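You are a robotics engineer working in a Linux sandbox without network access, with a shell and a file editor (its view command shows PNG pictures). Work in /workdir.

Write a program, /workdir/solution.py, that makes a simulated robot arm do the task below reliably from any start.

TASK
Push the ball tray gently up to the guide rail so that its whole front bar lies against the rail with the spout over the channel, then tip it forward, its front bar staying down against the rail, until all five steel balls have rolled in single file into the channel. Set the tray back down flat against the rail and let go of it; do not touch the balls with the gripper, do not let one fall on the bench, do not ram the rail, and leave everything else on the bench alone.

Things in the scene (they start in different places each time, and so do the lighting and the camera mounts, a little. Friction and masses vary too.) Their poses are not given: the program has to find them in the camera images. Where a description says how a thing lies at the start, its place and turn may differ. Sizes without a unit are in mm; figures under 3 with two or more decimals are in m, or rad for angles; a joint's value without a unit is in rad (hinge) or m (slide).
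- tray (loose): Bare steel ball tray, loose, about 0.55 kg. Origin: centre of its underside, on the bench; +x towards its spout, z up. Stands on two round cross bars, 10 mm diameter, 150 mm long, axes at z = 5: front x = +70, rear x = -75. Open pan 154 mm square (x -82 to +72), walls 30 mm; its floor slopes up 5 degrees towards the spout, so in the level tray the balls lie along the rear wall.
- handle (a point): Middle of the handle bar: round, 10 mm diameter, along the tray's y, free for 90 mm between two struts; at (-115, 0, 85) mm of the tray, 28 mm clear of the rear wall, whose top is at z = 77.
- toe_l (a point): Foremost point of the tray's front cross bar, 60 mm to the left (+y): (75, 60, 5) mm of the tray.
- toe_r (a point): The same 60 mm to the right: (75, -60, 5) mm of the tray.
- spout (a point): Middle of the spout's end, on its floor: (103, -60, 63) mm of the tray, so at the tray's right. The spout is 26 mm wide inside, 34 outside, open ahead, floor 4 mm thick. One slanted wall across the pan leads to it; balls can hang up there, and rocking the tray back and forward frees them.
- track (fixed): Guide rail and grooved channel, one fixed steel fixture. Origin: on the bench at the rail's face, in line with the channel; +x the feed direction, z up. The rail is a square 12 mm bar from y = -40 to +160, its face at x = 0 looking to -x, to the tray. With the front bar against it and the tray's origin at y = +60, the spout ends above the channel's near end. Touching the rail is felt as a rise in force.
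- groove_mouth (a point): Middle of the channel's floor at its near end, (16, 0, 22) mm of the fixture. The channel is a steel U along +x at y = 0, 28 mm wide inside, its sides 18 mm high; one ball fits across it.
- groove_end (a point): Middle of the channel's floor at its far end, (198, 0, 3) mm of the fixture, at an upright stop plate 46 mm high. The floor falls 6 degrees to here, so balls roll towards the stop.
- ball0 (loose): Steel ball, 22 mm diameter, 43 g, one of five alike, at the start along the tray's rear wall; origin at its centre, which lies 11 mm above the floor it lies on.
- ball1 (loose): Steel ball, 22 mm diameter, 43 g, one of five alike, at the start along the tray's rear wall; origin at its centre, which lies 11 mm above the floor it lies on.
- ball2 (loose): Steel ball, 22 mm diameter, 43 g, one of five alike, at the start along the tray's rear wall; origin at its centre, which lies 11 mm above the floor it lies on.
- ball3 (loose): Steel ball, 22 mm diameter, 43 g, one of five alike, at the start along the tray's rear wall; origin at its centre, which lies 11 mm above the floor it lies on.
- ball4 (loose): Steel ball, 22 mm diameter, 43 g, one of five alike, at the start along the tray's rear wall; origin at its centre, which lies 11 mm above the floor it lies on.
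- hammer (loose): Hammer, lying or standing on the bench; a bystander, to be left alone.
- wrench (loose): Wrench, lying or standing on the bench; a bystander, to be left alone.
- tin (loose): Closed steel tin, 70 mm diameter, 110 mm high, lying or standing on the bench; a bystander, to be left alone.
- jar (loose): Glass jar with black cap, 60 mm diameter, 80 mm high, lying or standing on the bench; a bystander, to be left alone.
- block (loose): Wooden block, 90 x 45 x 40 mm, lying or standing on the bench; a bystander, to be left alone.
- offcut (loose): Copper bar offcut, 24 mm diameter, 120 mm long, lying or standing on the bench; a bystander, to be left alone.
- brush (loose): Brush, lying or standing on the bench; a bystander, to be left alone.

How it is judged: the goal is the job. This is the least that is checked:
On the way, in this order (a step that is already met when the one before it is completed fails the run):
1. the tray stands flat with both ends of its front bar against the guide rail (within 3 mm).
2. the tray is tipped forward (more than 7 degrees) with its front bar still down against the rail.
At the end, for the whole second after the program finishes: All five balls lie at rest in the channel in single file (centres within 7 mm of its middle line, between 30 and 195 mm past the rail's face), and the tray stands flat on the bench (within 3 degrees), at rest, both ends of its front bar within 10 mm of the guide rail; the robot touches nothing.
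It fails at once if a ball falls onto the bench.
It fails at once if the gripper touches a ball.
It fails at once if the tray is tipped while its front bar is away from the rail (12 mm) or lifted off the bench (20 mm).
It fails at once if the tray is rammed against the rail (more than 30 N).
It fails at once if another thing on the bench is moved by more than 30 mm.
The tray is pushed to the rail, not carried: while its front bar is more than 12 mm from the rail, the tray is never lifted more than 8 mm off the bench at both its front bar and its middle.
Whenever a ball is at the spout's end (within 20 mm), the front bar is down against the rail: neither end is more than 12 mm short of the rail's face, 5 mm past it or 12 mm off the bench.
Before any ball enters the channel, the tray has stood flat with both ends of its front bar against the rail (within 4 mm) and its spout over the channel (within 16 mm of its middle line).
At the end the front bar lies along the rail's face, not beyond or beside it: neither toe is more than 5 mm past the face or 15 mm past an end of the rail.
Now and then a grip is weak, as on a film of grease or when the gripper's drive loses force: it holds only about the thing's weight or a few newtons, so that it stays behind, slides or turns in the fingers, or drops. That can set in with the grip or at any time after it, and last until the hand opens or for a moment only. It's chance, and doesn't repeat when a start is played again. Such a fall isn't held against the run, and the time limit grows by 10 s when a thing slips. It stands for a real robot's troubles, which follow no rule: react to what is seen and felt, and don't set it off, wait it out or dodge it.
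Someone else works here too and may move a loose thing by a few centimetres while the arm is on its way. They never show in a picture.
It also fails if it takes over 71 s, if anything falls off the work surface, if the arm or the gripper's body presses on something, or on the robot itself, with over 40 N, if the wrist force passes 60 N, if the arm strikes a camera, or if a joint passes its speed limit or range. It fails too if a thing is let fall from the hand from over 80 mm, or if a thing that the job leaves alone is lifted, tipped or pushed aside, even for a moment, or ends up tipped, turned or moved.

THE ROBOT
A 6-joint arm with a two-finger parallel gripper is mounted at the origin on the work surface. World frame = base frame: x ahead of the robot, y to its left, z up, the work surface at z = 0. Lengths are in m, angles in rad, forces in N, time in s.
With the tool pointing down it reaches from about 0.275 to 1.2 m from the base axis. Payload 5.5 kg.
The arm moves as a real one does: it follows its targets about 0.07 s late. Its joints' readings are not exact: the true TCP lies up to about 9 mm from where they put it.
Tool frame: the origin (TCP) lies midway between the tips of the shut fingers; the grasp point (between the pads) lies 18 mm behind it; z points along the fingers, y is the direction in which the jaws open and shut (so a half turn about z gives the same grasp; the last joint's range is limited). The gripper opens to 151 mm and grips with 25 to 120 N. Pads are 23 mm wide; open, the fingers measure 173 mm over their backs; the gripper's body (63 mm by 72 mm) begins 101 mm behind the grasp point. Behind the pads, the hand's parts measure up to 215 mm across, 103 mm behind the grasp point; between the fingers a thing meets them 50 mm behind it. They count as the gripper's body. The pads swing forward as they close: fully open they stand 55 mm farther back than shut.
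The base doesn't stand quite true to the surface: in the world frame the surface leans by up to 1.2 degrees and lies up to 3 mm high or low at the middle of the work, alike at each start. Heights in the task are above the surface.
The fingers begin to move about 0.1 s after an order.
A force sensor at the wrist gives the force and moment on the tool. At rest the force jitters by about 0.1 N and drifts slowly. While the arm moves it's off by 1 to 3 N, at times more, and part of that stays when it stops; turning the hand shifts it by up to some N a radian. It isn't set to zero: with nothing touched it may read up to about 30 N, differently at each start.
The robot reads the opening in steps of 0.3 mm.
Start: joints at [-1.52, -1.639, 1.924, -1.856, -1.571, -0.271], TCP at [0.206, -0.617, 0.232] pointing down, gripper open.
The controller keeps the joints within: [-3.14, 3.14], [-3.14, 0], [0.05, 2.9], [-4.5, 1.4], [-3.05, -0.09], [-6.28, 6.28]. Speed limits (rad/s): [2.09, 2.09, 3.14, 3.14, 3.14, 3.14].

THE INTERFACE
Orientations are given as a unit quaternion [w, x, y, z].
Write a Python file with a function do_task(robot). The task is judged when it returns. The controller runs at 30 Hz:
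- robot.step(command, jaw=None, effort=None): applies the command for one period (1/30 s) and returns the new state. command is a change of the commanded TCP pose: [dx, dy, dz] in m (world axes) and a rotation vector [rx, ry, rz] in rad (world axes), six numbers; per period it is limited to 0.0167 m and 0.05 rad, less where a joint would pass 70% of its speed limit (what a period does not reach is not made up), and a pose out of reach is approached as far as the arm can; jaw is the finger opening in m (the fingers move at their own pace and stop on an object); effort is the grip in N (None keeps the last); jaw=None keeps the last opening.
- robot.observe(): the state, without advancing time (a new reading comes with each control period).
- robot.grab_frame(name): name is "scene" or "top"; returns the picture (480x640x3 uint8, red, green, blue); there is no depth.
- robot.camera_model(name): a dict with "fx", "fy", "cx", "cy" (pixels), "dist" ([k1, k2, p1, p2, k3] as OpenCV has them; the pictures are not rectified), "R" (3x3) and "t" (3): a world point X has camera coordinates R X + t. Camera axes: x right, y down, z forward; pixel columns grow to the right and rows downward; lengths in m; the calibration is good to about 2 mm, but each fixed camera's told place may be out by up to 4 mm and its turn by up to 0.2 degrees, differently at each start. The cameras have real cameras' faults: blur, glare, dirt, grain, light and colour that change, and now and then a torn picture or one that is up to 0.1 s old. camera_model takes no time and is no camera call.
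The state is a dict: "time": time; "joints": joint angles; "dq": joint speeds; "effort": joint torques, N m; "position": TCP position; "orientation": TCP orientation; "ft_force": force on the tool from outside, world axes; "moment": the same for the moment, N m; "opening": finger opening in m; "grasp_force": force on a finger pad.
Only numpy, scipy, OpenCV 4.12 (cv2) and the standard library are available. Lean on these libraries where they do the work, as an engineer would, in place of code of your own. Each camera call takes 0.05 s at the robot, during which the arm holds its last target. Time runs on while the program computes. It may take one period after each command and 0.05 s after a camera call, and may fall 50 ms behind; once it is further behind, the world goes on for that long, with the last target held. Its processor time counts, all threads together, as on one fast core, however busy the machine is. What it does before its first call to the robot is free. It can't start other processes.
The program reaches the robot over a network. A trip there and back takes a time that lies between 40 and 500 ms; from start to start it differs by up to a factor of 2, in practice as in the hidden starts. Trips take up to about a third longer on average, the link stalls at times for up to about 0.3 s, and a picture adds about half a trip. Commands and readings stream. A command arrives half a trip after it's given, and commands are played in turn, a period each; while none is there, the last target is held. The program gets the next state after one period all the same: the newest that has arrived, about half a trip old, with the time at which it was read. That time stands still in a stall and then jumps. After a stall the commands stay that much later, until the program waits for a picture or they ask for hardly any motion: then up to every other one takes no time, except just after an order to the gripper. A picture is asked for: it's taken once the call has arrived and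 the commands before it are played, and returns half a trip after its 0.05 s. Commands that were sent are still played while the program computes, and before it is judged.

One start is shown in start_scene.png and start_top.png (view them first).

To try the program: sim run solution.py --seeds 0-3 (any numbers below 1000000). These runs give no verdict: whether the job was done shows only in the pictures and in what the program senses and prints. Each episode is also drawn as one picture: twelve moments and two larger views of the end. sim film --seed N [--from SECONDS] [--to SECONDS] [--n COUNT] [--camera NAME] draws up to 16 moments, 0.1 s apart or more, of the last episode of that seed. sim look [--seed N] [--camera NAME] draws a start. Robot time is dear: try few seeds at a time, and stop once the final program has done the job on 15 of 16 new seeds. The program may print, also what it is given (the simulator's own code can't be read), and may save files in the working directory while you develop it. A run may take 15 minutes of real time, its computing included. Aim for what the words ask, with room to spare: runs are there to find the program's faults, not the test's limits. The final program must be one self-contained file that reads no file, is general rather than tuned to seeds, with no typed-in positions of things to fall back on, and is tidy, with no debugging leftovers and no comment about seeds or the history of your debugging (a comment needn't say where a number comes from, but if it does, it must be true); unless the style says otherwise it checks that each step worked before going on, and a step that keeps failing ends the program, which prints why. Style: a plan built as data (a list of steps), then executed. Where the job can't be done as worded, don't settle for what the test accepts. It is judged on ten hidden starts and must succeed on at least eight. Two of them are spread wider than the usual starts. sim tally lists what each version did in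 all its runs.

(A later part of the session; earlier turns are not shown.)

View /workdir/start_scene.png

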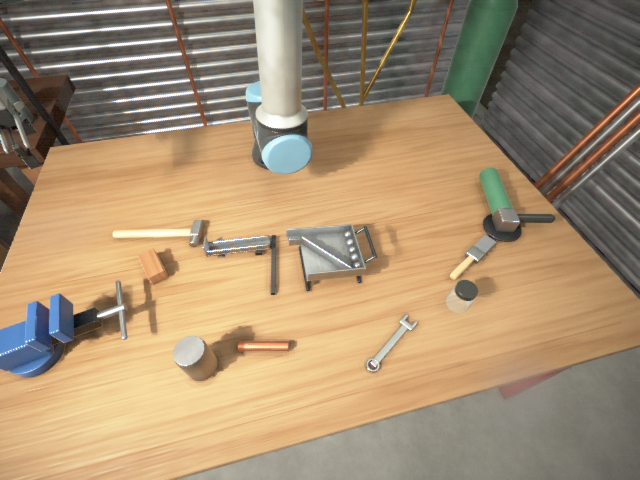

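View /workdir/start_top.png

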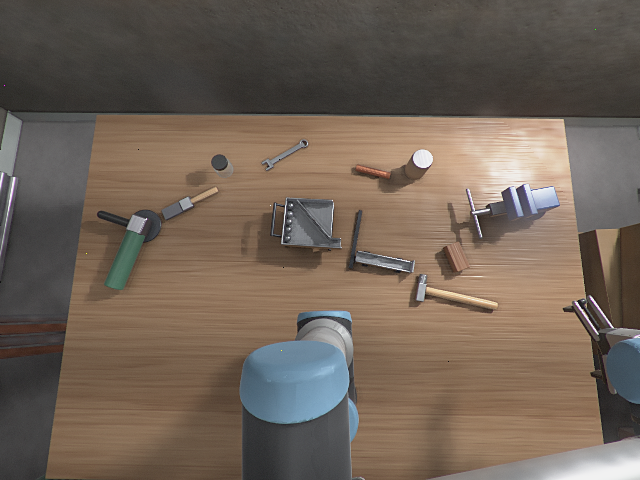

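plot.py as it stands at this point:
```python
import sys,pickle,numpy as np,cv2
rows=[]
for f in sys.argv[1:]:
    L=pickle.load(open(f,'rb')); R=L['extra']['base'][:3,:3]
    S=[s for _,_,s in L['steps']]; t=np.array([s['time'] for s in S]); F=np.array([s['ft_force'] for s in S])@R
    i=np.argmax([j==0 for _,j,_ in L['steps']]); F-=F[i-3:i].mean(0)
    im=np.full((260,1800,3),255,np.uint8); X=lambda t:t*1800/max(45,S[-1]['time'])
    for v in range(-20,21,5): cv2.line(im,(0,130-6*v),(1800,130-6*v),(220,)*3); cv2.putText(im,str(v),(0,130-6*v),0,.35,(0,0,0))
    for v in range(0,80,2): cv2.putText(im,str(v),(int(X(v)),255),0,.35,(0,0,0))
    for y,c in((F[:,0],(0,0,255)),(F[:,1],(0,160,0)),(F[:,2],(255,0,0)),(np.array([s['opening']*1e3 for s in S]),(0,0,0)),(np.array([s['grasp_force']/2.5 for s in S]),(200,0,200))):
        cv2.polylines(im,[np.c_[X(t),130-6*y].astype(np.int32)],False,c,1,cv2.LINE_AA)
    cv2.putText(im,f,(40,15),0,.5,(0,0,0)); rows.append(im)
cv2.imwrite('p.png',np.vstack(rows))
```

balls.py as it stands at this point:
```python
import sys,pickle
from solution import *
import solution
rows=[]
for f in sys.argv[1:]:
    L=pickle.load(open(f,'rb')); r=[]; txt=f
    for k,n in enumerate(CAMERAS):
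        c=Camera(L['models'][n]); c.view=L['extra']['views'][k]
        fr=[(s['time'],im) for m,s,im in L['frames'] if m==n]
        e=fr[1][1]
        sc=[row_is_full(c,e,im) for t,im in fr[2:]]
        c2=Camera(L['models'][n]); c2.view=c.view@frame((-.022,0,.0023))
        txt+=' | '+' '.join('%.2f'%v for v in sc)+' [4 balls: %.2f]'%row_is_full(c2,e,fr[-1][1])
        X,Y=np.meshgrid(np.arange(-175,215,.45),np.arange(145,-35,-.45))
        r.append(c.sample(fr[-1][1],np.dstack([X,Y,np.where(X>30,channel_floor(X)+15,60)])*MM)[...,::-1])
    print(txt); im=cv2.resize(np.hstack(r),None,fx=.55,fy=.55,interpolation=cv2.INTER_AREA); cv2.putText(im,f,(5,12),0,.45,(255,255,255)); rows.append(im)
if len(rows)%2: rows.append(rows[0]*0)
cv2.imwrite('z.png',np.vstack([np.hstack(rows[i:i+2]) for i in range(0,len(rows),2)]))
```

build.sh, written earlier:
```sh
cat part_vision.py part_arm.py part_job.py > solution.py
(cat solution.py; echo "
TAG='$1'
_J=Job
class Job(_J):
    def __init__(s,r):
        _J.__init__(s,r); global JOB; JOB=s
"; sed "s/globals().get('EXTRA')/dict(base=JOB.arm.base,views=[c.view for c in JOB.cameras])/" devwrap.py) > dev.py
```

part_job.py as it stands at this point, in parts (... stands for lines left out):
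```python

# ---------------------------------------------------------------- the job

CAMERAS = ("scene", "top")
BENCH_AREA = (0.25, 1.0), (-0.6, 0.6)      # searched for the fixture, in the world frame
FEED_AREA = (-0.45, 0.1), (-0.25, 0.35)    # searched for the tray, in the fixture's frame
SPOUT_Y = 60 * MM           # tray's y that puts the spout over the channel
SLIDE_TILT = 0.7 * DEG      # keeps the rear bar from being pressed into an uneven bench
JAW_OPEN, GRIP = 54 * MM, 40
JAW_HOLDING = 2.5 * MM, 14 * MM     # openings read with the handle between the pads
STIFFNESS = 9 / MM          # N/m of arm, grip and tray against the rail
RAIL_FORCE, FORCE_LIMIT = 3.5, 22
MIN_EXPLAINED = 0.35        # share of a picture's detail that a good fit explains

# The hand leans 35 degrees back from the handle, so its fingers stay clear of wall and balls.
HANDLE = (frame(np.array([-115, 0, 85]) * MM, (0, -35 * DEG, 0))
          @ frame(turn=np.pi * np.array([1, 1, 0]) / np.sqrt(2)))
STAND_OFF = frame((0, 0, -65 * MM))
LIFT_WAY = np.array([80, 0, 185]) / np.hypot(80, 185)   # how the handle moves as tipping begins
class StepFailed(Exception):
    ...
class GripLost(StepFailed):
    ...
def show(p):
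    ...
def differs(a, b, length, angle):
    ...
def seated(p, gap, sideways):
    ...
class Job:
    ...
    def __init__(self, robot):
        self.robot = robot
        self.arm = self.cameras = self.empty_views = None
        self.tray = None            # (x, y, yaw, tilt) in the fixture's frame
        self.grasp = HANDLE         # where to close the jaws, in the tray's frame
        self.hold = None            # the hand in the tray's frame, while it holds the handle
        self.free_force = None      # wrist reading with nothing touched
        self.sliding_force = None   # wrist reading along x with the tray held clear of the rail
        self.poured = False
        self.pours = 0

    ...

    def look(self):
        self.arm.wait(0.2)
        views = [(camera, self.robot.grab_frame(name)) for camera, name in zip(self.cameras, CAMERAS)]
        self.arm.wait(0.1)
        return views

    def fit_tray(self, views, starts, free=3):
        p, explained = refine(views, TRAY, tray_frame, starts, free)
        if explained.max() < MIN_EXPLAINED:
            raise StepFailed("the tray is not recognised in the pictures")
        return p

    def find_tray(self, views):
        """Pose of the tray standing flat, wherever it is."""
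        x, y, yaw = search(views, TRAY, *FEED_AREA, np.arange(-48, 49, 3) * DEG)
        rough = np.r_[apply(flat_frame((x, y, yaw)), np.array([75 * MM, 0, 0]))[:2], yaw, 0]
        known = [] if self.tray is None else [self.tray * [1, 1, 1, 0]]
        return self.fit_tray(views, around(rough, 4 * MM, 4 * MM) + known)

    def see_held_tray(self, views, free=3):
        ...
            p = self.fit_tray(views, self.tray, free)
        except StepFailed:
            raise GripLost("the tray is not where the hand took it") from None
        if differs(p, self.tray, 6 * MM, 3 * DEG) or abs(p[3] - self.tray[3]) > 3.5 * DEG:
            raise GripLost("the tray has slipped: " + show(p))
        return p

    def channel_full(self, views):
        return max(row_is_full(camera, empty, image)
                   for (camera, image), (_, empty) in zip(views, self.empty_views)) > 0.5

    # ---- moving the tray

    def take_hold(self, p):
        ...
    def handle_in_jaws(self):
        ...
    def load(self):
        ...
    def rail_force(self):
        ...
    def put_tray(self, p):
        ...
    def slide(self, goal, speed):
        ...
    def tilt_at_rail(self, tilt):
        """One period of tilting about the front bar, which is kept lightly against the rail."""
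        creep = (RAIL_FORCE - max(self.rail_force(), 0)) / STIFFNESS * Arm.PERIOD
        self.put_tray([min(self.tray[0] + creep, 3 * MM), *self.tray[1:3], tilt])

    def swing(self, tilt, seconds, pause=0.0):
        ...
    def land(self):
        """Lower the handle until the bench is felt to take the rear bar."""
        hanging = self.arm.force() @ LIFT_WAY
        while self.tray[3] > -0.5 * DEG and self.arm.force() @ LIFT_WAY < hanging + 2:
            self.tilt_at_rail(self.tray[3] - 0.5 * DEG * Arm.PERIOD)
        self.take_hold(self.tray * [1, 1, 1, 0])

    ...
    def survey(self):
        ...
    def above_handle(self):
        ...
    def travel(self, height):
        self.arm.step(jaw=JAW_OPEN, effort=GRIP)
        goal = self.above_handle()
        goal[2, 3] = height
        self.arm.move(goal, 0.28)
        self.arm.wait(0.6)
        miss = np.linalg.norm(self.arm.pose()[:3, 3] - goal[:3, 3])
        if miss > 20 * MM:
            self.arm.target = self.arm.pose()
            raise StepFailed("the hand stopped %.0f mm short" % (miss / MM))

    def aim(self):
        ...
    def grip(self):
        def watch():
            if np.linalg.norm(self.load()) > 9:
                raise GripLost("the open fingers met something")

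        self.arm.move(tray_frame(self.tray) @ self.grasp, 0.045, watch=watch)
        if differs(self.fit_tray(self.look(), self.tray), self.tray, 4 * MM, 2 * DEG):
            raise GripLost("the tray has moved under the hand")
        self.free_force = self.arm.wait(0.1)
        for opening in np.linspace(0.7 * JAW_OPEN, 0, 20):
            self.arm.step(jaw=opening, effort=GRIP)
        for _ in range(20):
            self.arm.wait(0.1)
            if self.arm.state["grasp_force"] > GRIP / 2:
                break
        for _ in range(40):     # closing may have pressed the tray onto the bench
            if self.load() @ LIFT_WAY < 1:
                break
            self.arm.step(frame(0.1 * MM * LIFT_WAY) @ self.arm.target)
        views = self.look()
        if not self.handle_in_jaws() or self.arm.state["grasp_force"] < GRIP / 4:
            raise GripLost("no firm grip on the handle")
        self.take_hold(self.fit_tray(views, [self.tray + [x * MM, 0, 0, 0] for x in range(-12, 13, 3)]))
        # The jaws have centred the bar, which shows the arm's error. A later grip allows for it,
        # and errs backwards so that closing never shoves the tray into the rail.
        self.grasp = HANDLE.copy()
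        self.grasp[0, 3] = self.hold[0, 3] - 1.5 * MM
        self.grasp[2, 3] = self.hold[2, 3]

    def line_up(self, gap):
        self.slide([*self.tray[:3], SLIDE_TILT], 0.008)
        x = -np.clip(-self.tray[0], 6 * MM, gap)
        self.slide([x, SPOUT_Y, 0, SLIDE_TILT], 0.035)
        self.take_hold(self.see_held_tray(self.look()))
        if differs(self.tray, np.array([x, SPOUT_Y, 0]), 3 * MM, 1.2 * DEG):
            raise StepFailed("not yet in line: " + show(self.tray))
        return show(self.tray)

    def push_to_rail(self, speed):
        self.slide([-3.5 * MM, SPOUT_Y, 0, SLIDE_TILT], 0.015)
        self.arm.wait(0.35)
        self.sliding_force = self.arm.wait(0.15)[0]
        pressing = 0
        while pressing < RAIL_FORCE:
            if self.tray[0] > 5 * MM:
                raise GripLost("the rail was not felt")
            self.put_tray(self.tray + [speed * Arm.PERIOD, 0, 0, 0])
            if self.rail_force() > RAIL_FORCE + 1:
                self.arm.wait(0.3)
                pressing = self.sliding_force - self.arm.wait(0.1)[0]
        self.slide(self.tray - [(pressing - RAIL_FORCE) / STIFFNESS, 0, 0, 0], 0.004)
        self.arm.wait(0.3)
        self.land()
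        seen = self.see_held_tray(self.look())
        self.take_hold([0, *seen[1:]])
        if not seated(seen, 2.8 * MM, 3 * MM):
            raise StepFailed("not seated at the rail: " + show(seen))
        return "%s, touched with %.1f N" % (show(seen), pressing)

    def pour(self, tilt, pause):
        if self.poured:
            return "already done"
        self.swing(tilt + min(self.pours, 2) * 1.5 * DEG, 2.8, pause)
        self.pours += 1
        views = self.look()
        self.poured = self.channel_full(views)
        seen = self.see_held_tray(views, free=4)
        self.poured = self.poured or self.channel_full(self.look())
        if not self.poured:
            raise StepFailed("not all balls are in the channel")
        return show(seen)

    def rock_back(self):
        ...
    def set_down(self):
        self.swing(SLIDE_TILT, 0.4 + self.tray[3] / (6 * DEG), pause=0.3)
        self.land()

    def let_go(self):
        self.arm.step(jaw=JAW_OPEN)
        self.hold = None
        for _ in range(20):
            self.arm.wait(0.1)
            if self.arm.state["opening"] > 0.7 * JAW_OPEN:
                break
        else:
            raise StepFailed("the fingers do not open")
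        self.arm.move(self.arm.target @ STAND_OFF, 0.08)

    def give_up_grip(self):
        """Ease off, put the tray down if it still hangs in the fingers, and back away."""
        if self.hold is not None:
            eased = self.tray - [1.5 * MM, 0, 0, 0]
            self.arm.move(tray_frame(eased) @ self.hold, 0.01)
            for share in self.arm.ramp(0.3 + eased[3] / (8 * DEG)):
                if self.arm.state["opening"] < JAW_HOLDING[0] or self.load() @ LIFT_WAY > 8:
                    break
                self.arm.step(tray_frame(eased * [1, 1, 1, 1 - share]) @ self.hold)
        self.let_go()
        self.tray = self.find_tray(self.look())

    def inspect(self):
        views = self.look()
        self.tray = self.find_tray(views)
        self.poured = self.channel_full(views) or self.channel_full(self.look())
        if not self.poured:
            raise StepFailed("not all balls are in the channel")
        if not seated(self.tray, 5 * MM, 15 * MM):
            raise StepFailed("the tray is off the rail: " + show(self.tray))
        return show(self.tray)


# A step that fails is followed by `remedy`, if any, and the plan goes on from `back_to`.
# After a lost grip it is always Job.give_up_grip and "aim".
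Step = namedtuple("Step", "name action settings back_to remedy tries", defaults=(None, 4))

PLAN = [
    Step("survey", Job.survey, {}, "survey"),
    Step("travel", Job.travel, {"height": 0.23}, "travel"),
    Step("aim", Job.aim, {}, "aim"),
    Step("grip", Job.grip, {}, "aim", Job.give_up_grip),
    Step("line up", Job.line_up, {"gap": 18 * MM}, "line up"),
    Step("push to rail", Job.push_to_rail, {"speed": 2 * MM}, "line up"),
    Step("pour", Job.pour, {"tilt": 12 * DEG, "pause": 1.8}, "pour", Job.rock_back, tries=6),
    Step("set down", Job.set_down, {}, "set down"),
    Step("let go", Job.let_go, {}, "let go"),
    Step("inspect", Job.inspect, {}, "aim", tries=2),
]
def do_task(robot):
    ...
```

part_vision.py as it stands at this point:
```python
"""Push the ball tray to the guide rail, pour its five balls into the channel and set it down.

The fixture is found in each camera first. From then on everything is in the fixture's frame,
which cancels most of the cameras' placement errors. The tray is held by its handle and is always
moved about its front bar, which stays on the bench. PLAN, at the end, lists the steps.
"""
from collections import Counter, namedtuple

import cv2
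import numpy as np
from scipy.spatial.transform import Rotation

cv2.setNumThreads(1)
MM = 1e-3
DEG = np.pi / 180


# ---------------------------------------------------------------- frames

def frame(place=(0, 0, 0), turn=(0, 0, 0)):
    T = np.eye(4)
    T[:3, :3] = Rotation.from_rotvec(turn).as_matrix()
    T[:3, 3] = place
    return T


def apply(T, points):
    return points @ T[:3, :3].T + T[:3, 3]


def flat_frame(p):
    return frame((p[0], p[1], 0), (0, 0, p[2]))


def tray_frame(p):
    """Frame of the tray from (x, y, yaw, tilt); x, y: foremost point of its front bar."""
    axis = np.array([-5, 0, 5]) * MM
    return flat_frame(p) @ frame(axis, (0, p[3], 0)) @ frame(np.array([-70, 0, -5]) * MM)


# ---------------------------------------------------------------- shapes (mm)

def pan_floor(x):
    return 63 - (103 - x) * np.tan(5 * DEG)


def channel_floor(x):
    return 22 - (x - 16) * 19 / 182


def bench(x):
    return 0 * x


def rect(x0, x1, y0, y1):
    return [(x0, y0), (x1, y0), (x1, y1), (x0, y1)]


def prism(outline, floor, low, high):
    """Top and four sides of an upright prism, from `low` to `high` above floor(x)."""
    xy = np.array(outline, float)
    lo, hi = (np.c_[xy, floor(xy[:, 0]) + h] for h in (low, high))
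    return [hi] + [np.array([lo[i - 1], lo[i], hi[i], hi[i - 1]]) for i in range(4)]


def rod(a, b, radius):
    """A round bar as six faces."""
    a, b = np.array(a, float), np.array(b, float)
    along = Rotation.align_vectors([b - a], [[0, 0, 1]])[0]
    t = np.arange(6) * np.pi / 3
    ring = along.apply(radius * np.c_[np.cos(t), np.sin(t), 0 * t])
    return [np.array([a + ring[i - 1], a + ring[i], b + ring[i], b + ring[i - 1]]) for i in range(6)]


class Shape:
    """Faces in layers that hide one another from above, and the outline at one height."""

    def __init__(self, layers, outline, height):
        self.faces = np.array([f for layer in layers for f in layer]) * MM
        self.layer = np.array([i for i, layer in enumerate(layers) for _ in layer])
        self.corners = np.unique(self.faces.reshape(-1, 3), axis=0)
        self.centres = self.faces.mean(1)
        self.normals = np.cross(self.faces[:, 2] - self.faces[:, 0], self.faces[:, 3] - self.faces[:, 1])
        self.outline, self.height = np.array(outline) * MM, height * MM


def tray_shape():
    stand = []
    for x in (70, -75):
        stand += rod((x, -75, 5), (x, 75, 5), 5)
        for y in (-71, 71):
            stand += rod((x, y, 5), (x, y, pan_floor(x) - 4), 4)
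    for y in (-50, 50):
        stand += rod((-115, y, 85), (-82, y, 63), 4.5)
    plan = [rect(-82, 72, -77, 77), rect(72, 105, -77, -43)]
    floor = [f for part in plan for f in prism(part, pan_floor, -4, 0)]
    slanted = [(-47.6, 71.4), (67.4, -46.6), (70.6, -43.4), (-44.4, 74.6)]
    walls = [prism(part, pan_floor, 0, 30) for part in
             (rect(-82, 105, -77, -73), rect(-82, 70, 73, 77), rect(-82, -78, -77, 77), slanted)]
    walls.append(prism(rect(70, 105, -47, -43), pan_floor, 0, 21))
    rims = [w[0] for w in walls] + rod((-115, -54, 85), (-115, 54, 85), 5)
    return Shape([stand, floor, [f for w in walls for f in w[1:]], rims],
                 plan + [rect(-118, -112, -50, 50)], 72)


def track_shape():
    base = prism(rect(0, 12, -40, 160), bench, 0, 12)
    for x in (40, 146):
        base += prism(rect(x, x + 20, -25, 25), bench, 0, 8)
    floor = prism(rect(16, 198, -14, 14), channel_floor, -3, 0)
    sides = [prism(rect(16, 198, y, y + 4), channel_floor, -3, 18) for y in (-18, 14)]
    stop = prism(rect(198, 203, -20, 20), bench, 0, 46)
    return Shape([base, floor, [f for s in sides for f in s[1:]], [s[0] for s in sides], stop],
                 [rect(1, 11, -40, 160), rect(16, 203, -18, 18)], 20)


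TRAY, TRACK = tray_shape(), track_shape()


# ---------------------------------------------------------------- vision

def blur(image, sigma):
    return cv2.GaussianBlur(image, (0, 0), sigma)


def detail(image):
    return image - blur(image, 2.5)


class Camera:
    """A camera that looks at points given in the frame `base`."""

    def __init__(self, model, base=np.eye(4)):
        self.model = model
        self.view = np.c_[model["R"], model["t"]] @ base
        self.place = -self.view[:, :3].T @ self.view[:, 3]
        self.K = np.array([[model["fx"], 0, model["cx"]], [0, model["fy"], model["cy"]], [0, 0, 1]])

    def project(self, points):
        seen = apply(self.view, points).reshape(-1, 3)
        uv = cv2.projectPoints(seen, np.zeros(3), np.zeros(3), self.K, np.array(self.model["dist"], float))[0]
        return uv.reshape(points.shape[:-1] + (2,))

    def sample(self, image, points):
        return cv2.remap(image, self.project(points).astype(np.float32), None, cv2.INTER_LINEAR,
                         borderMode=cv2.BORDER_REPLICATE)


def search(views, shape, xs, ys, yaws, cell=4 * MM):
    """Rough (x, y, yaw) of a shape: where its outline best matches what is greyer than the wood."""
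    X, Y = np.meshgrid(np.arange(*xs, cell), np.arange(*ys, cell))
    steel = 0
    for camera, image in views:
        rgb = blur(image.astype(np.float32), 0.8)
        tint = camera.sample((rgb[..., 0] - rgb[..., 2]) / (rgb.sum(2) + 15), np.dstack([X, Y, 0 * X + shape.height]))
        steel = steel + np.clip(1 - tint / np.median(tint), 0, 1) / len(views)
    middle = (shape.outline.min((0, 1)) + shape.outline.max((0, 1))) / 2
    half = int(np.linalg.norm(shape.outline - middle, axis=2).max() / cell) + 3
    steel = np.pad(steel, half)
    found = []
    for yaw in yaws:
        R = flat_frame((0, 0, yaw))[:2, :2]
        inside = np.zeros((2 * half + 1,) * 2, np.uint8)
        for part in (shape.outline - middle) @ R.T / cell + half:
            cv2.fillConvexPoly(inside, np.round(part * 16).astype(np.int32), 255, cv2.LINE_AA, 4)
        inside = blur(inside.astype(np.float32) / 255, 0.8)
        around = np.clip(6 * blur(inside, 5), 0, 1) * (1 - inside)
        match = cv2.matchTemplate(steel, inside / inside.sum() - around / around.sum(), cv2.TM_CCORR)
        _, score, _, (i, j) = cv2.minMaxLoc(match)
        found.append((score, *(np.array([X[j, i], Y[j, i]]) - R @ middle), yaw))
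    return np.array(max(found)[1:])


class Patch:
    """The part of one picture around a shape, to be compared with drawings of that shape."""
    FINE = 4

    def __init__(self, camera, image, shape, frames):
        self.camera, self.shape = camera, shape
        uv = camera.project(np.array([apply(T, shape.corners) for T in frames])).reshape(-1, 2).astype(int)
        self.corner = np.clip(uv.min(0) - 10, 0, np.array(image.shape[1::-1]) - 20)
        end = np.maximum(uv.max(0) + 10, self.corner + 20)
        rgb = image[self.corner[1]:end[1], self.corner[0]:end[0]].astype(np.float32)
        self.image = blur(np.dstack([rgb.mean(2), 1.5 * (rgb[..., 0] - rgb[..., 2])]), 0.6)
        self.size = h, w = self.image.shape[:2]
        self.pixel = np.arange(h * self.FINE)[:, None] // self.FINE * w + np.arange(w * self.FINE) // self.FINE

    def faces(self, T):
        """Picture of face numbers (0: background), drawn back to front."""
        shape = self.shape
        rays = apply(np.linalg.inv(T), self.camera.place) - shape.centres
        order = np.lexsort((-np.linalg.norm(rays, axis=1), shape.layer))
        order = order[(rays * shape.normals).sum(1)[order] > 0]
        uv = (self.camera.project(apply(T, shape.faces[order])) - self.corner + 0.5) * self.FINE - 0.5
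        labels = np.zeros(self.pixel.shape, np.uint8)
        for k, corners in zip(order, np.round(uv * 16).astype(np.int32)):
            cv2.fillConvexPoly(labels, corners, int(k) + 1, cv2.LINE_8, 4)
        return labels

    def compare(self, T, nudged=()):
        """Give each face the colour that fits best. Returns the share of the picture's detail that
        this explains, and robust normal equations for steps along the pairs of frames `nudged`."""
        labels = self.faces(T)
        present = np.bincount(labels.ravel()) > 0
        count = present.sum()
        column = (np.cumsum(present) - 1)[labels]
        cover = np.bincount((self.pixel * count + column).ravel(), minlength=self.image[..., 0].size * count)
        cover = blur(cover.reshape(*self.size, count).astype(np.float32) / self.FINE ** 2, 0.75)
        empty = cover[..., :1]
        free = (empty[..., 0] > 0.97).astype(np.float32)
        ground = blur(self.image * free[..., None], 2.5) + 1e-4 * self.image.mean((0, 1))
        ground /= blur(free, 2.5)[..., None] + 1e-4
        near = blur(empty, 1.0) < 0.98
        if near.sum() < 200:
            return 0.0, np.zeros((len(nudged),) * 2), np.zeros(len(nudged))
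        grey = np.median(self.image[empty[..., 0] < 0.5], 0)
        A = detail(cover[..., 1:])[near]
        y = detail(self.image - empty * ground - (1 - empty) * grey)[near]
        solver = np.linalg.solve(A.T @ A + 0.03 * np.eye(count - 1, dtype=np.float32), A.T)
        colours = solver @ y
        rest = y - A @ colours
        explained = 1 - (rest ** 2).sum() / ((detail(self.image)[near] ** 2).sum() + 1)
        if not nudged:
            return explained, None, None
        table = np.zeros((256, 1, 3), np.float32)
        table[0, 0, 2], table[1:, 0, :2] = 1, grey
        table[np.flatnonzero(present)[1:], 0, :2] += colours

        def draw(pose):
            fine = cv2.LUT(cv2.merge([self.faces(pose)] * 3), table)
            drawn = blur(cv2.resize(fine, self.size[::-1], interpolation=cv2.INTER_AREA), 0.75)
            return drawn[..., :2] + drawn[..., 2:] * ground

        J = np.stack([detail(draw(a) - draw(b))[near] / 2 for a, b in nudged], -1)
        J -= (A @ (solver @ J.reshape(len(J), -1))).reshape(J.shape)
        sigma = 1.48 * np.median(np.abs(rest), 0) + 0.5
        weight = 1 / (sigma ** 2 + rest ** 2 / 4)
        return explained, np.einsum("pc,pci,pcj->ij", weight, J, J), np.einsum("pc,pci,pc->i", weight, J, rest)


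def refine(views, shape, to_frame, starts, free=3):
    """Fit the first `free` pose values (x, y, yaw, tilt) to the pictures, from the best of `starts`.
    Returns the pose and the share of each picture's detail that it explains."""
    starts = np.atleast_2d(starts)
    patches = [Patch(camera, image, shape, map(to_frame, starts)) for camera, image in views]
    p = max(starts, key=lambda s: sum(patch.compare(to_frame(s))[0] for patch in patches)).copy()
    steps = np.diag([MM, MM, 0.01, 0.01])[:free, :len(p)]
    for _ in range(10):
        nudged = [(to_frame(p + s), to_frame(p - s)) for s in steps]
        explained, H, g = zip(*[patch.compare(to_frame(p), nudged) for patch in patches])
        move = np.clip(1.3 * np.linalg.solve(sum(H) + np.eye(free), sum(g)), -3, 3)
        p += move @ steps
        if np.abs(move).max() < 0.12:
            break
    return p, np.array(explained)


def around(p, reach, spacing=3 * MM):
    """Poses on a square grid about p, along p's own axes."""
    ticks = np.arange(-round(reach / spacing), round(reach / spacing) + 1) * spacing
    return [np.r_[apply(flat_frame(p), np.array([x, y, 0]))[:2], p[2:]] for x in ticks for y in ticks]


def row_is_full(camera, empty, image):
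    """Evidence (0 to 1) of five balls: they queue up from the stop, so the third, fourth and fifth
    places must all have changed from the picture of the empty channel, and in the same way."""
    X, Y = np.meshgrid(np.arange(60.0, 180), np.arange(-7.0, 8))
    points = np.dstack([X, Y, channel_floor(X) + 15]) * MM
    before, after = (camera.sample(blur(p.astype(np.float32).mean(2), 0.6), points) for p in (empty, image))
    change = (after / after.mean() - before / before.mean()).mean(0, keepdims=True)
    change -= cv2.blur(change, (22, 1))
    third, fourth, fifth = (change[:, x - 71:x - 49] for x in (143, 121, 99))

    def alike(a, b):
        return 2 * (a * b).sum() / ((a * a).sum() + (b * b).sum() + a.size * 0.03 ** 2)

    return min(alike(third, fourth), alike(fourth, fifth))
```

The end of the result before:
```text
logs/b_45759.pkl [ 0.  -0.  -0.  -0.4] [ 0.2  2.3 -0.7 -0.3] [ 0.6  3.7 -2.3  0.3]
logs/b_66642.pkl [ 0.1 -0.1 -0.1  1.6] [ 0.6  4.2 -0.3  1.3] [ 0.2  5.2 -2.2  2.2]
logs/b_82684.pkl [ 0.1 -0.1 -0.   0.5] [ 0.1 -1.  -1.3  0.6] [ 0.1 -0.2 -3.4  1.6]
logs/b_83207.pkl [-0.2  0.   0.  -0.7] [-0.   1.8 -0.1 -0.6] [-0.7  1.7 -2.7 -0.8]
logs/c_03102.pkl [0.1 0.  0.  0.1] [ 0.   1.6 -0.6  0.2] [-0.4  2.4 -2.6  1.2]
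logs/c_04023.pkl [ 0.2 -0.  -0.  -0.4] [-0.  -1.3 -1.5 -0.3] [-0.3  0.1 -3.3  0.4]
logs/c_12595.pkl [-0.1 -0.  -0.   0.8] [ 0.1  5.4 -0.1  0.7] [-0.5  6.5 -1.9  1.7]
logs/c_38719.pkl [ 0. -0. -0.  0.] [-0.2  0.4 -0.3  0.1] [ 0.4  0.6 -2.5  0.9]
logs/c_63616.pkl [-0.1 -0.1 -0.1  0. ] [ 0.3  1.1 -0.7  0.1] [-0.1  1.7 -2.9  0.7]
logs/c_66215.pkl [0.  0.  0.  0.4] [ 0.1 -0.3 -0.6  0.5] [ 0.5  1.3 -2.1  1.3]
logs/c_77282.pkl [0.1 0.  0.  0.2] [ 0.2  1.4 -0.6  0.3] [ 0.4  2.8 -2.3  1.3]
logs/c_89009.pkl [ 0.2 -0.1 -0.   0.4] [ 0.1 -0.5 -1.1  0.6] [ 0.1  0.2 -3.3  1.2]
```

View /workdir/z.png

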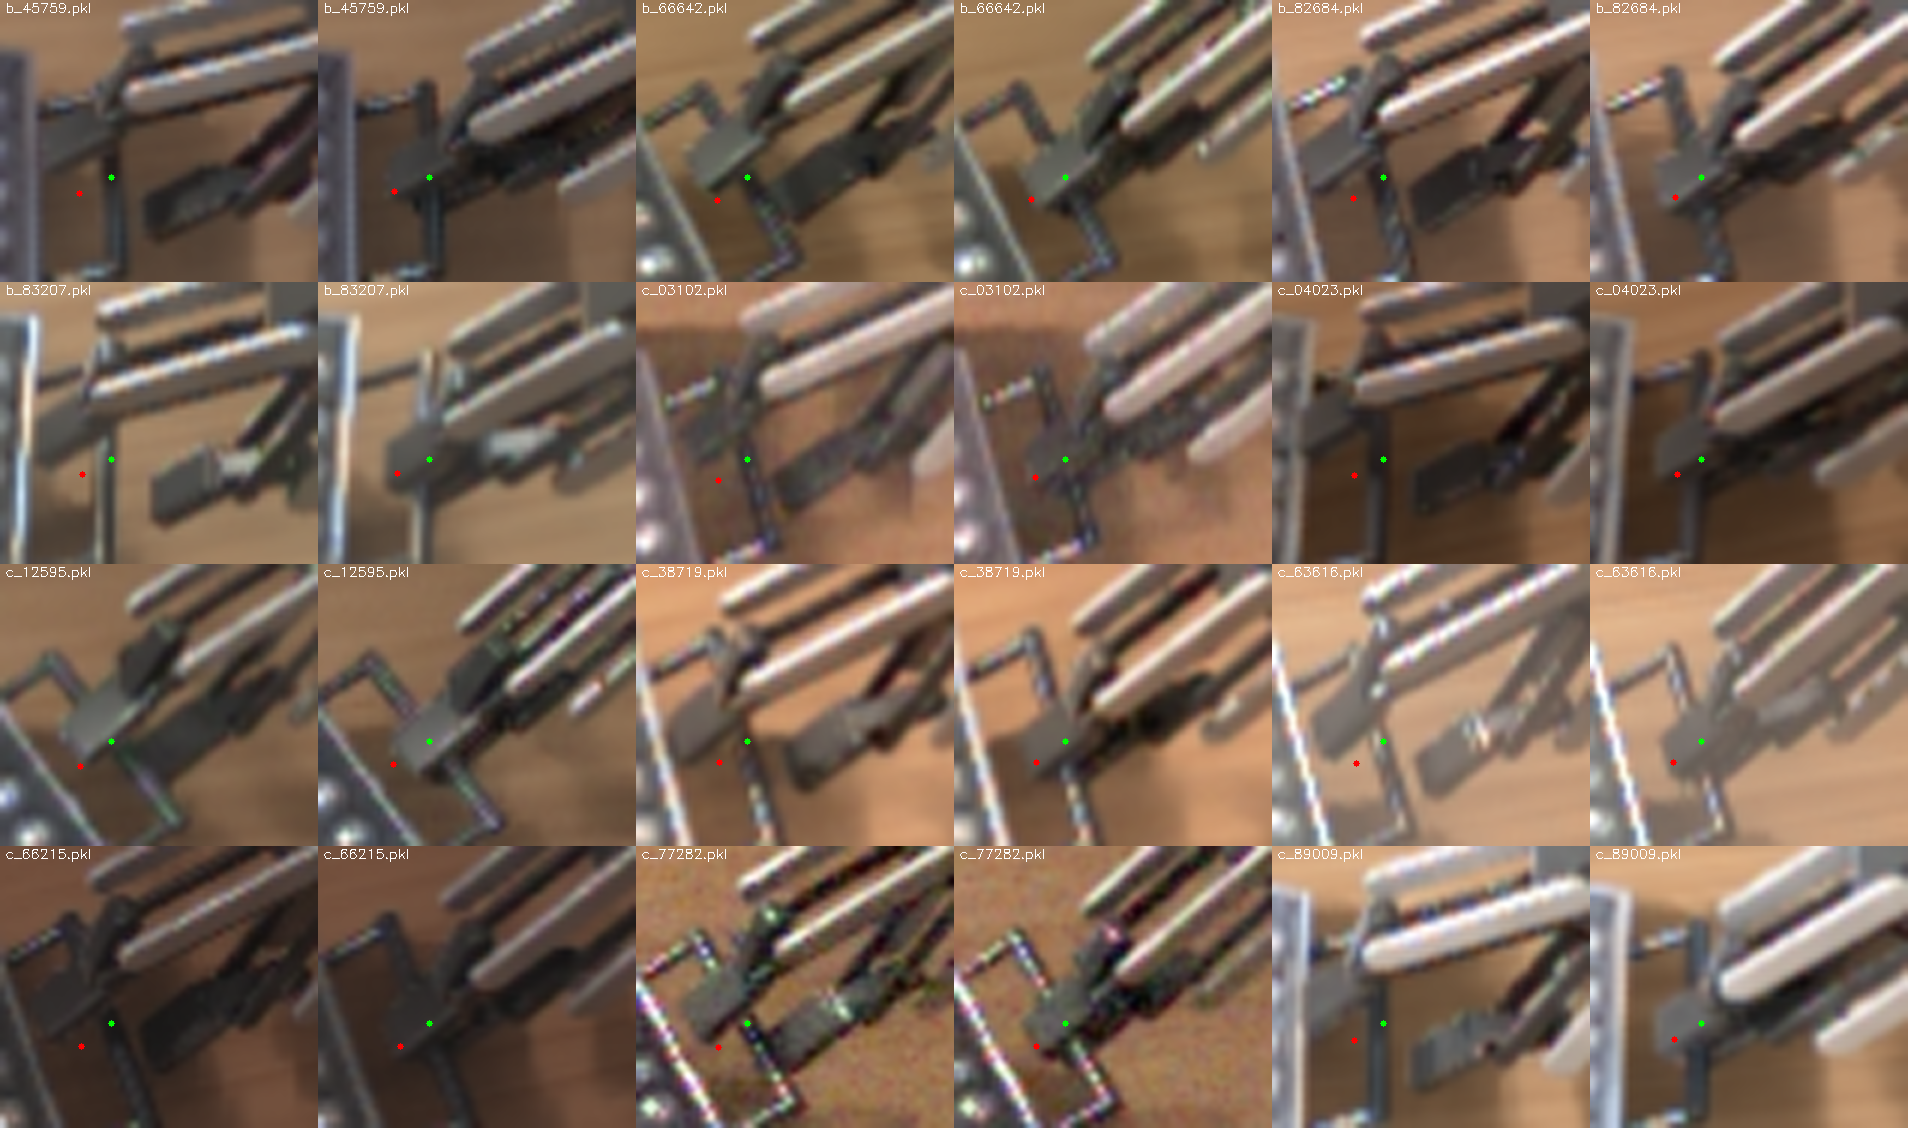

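```bash
cd /workdir; python3 - <<'E'
s=open('part_job.py').read()
def rep(a,b):
    global s
    assert s.count(a)==1,a
    s=s.replace(a,b)
rep("SLIDE_TILT = 0.7 * DEG ","SLIDE_TILT = 0.6 * DEG ")
rep("RAIL_FORCE, FORCE_LIMIT = 3.5, 22","RAIL_FORCE, FORCE_LIMIT = 4, 22")
i=s.index("    def find_tray("); j=s.index("    def channel_full(")
s=s[:i]+'''    def find_tray(self, views, tilt=0.0):
        """Pose of the tray standing flat or nearly so, wherever it is."""
        x, y, yaw = search(views, TRAY, *FEED_AREA, np.arange(-48, 49, 3) * DEG)
        rough = np.r_[apply(flat_frame((x, y, yaw)), np.array([75 * MM, 0, 0]))[:2], yaw, tilt]
        known = [] if self.tray is None else [np.r_[self.tray[:3], tilt]]
        return self.fit_tray(views, around(rough, 4 * MM, 4 * MM) + known)

    def check_no_slip(self, seen):
        if differs(seen, self.tray, 8 * MM, 4 * DEG) or abs(seen[3] - self.tray[3]) > 3.5 * DEG:
            raise GripLost("the tray has slipped: " + show(seen))

'''+s[j:]
rep('''        self.put_tray([min(self.tray[0] + creep, 3 * MM), *self.tray[1:3], tilt])''','''        self.put_tray([np.clip(self.tray[0] + creep, -4 * MM, 4 * MM), *self.tray[1:3], tilt])''')
rep('''        while self.tray[3] > -0.5 * DEG and self.arm.force() @ LIFT_WAY < hanging + 2:
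''','''        while self.arm.force() @ LIFT_WAY < hanging + 2:
            if self.tray[3] < -1.5 * DEG:
                raise GripLost("the bench was not felt under the rear bar")
''')
rep('''        self.arm.move(goal, 0.28)''','''        self.arm.move(goal, 0.27)''')
rep('''        if differs(self.fit_tray(self.look(), self.tray), self.tray, 4 * MM, 2 * DEG):
            raise GripLost(''','''        if differs(self.find_tray(self.look()), self.tray, 4 * MM, 2 * DEG):
            raise StepFailed(''')
rep('raise GripLost("the open fingers','raise StepFailed("the open fingers')
rep('''        self.take_hold(self.fit_tray(views, [self.tray + [x * MM, 0, 0, 0] for x in range(-12, 13, 3)]))
''','''        self.take_hold(self.find_tray(views))
''')
rep('''        self.grasp = HANDLE.copy()
        self.grasp[0, 3] = self.hold[0, 3] - 1.5 * MM
        self.grasp[2, 3] = self.hold[2, 3]
''','''        across = (np.linalg.inv(HANDLE) @ self.hold)[1, 3]
        self.grasp = HANDLE @ frame((0, np.clip(across, -10 * MM, 10 * MM) - 1.5 * MM, 0))
''')
rep('''        self.take_hold(self.see_held_tray(self.look()))
''','''        seen = self.find_tray(self.look(), SLIDE_TILT)
        self.check_no_slip(seen)
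        self.take_hold(seen)
''')
rep('''        self.land()
        seen = self.see_held_tray(self.look())
        self.take_hold([0, *seen[1:]])
        if not seated(seen, 2.8 * MM, 3 * MM):
''','''        self.land()
        seen = self.find_tray(self.look())
        self.check_no_slip(seen)
        if not seated(seen, 3.5 * MM, 3 * MM):
            self.take_hold(seen)
''')
rep('''        return "%s, touched''','''        self.take_hold([0, *seen[1:]])
        return "%s, touched''')
rep('''        if self.poured:
            return "already done"
''','')
rep('''        self.poured = self.channel_full(views)
        seen = self.see_held_tray(views, free=4)
        self.poured = self.poured or self.channel_full(self.look())
''','''        seen, _ = refine(views, TRAY, tray_frame, [self.tray * [1, 1, 1, k] for k in (1, 0.67, 0.33, 0)], free=4)
        self.check_no_slip(seen)
        self.poured = self.channel_full(views) or self.channel_full(self.look())
''')
rep("def fit_tray(self, views, starts, free=3):\n        p, explained = refine(views, TRAY, tray_frame, starts, free)\n        if explained.max() < MIN_EXPLAINED:\n            raise StepFailed(\"the tray is not recognised in the pictures\")\n        return p\n\n    ","")
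rep('''        return self.fit_tray(views, around(rough, 4 * MM, 4 * MM) + known)
''','''        p, explained = refine(views, TRAY, tray_frame, around(rough, 4 * MM, 4 * MM) + known)
        if explained.max() < MIN_EXPLAINED:
            raise StepFailed("the tray is not recognised in the pictures")
        return p
''')
rep('''        self.let_go()
        self.tray = self.find_tray(self.look())
''','''        self.let_go()

    def start_afresh(self):
        self.give_up_grip()
        views = self.look()
        self.tray = self.find_tray(views)
        self.poured = self.poured or self.channel_full(views)
''')
rep("seated(self.tray, 5 * MM, 15 * MM)","seated(self.tray, 4 * MM, 10 * MM)")
i=s.index("# A step that fails")
s=s[:i].rstrip()+'''

    def is_poured(self):
        return self.poured

    def is_done(self):
        return self.poured and self.hold is None and seated(self.tray, 4 * MM, 10 * MM)


# A step is skipped if `unless` holds. If it fails, `remedy` is run and the plan goes on from
# `back_to`; after a lost grip these are always Job.start_afresh and "aim".
Step = namedtuple("Step", "name action settings back_to remedy unless tries", defaults=(None, Job.is_done, 4))

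PLAN = [
    Step("survey", Job.survey, {}, back_to="survey"),
    Step("travel", Job.travel, {"height": 0.23}, back_to="travel"),
    Step("aim", Job.aim, {}, back_to="aim", tries=6),
    Step("grip", Job.grip, {}, back_to="aim", remedy=Job.start_afresh),
    Step("line up", Job.line_up, {"gap": 18 * MM}, back_to="line up", tries=6),
    Step("push to rail", Job.push_to_rail, {"speed": 2 * MM}, back_to="line up"),
    Step("pour", Job.pour, {"tilt": 12 * DEG, "pause": 1.8}, back_to="pour", remedy=Job.rock_back,
         unless=Job.is_poured),
    Step("set down", Job.set_down, {}, back_to="set down"),
    Step("let go", Job.let_go, {}, back_to="let go"),
    Step("inspect", Job.inspect, {}, back_to="aim", unless=None, tries=2),
]


def do_task(robot):
    job, failures = Job(robot), Counter()
    names = [step.name for step in PLAN]
    index, remedy = 0, None
    while index < len(PLAN):
        step = PLAN[index]
        try:
            if remedy:
                remedy(job)
            if not (step.unless and step.unless(job)):
                note = step.action(job, **step.settings)
                print("%5.1f s  %s: %s" % (robot.observe()["time"], step.name, note or "ok"))
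            index, remedy = index + 1, None
        except StepFailed as failure:
            print("%5.1f s  %s failed: %s" % (robot.observe()["time"], step.name, failure))
            failures[step.name] += 1
            if failures[step.name] >= step.tries:
                print("Giving up: '%s' keeps failing (%s)." % (step.name, failure))
                if job.hold is not None:
                    with suppress(StepFailed):
                        job.give_up_grip()
                return
            lost = isinstance(failure, GripLost)
            index = names.index("aim" if lost else step.back_to)
            remedy = Job.start_afresh if lost else step.remedy
    print("Done: five balls in the channel, tray flat against the rail.")
'''
rep('''        self.arm.step(jaw=JAW_OPEN)
        self.hold = None
''','''        self.arm.step(jaw=JAW_OPEN)
''')
rep('''        self.arm.move(self.arm.target @ STAND_OFF, 0.08)''','''        self.hold = None
        self.arm.move(self.arm.target @ STAND_OFF, 0.08)''')
open('part_job.py','w').write(s)
s=open('part_vision.py').read()
rep("from collections import Counter, namedtuple\n","from collections import Counter, namedtuple\nfrom contextlib import suppress\n")
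open('part_vision.py','w').write(s)
E
cat > inject.py <<'E'

_put=_J.put_tray; _full=_J.channel_full; _above=_J.above_handle; ST={'done':False}
def put(s,p):
    mode=ST['mode']
    if not ST['done'] and ((mode==0 and p[3]>9*DEG) or (mode==1 and -.05<p[0]<-.03 and p[3]>.5*DEG) or (mode==3 and s.poured and p[3]<6*DEG)):
        ST['done']=True; print('INJECT jaw',mode); s.arm.step(jaw=.03)
    _put(s,p)
def full(s,v):
    return _full(s,v) and not (ST['mode']==2 and s.pours<2)
def above(s):
    if 'mode' not in ST:
        ST['mode']={83207:0,66642:1,82684:2,45759:3}[int(abs(s.robot.camera_model('top')['t'][0])*1e7)%100000]
        if ST['mode']==2: s.tray=s.tray+[.02,.03,.1,0]
    return _above(s)
_J.put_tray=put; _J.channel_full=full; _J.above_handle=above
E
sh build.sh d; cat inject.py >> dev.py; sim run dev.py --seeds 1-4 | grep -v drawn; python3 plot.py logs/d_*; python3 balls.py logs/d_*
```

View /workdir/p.png

View /workdir/z.png

```text
seed 1: stopped at 71.00 s: out of time (71.0 s, 4.5 s of it while the program computed)
  peaks (forces smoothed over 0.04 s; joint_speed as a share of its limit): {'wrist_N': 11.39, 'joint_speed': 0.54}
  printed:
      2.1 s  survey: gap 63.5 mm, sideways 5.7 mm, yaw -5.0 deg, tilt 0.0 deg
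      6.0 s  travel: ok
      8.0 s  aim: ok
     13.1 s  grip: ok
     15.8 s  line up: gap 17.8 mm, sideways -0.7 mm, yaw -0.3 deg, tilt 0.6 deg
     24.0 s  push to rail: gap -1.1 mm, sideways 0.8 mm, yaw -0.0 deg, tilt 0.0 deg, touched with 8.5 N
    INJECT jaw 0
     26.2 s  pour failed: the handle has slipped in the fingers
     31.7 s  aim: ok
     36.5 s  grip: ok
     38.1 s  line up: gap 5.9 mm, sideways -0.4 mm, yaw -0.0 deg, tilt 0.6 deg
     44.6 s  push to rail: gap -0.6 mm, sideways -0.2 mm, yaw -0.2 deg, tilt 0.0 deg, touched with 8.3 N
     51.0 s  pour failed: not all balls are in the channel
     59.8 s  pour failed: not all balls are in the channel
     68.4 s  pour failed: not all balls are in the channel
    Giving up: 'pour' keeps failing (not all balls are in the channel).
seed 2: ran (46.05 s, 3.17 s of it while the program computed)
  peaks (forces smoothed over 0.04 s; joint_speed as a share of its limit): {'wrist_N': 10.58, 'joint_speed': 0.66}
  printed:
      1.8 s  survey: gap 97.4 mm, sideways -20.6 mm, yaw -2.7 deg, tilt 0.0 deg
      6.3 s  travel: ok
      8.2 s  aim: ok
     13.5 s  grip: ok
    INJECT jaw 1
     15.4 s  line up failed: the handle has slipped in the fingers
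     19.5 s  aim: ok
     24.0 s  grip: ok
     26.1 s  line up: gap 17.4 mm, sideways -1.3 mm, yaw -0.4 deg, tilt 0.6 deg
     32.9 s  push to rail: gap 1.0 mm, sideways 0.5 mm, yaw 0.1 deg, tilt 0.0 deg, touched with 7.8 N
     38.5 s  pour: gap 1.1 mm, sideways -0.3 mm, yaw -0.3 deg, tilt 12.5 deg
     42.4 s  set down: ok
     43.7 s  let go: ok
     44.7 s  inspect: gap 0.9 mm, sideways 0.4 mm, yaw 0.0 deg, tilt 0.0 deg
    Done: five balls in the channel, tray flat against the rail.
    log logs/d_66642.pkl
seed 3: ran (51.52 s, 3.43 s of it while the program computed)
  peaks (forces smoothed over 0.04 s; joint_speed as a share of its limit): {'wrist_N': 15.48, 'joint_speed': 0.57}
  printed:
      2.6 s  survey: gap 95.2 mm, sideways -15.2 mm, yaw -7.8 deg, tilt 0.0 deg
      6.6 s  travel: ok
      8.8 s  aim failed: the tray has moved: gap 95.1 mm, sideways -15.3 mm, yaw -7.8 deg, tilt 0.0 deg
     10.4 s  aim: ok
     15.8 s  grip: ok
     19.5 s  line up: gap 17.1 mm, sideways -1.4 mm, yaw -0.4 deg, tilt 0.6 deg
     28.4 s  push to rail: gap -0.7 mm, sideways 0.1 mm, yaw 0.0 deg, tilt 0.0 deg, touched with 11.3 N
     35.3 s  pour failed: not all balls are in the channel
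     43.2 s  pour: gap -0.6 mm, sideways -0.3 mm, yaw -0.0 deg, tilt 14.0 deg
     47.3 s  set down: ok
     48.7 s  let go: ok
     50.1 s  inspect: gap -0.6 mm, sideways 0.3 mm, yaw 0.0 deg, tilt 0.0 deg
    Done: five balls in the channel, tray flat against the rail.
    log logs/d_82684.pkl
seed 4: ran (39.26 s, 2.33 s of it while the program computed)
  peaks (forces smoothed over 0.04 s; joint_speed as a share of its limit): {'wrist_N': 9.59, 'joint_speed': 0.58}
  printed:
      2.2 s  survey: gap 67.8 mm, sideways -17.9 mm, yaw -7.6 deg, tilt 0.0 deg
      6.6 s  travel: ok
      8.8 s  aim: ok
     14.4 s  grip: ok
     17.4 s  line up: gap 18.0 mm, sideways -1.5 mm, yaw -0.5 deg, tilt 0.6 deg
     25.8 s  push to rail: gap 0.2 mm, sideways 0.9 mm, yaw -0.0 deg, tilt 0.0 deg, touched with 8.4 N
     31.6 s  pour: gap -1.3 mm, sideways -0.2 mm, yaw -0.2 deg, tilt 11.0 deg
    INJECT jaw 3
     33.3 s  set down failed: the handle has slipped in the fingers
     37.9 s  inspect: gap 0.3 mm, sideways 1.0 mm, yaw -0.0 deg, tilt 0.0 deg
    Done: five balls in the channel, tray flat against the rail.
    log logs/d_45759.pkl
4 run
logs/d_45759.pkl | -0.00 -0.00 0.00 0.00 -0.00 0.77 0.77 0.77 [4 balls: -0.14] | -0.00 -0.03 0.01 -0.00 -0.00 0.78 0.79 0.79 [4 balls: -0.55]
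logs/d_66642.pkl | -0.00 -0.00 -0.00 -0.00 -0.00 -0.00 -0.00 -0.00 -0.00 0.71 0.78 [4 balls: -0.25] | 0.03 -0.14 -0.06 -0.03 -0.02 -0.05 -0.14 -0.05 -0.02 0.82 0.73 [4 balls: -0.66]
logs/d_82684.pkl | -0.00 -0.00 -0.00 -0.00 0.00 0.00 0.80 0.80 0.81 0.79 [4 balls: -0.26] | 0.01 -0.00 0.01 0.01 -0.00 -0.04 0.78 0.78 0.79 0.77 [4 balls: -0.89]
```

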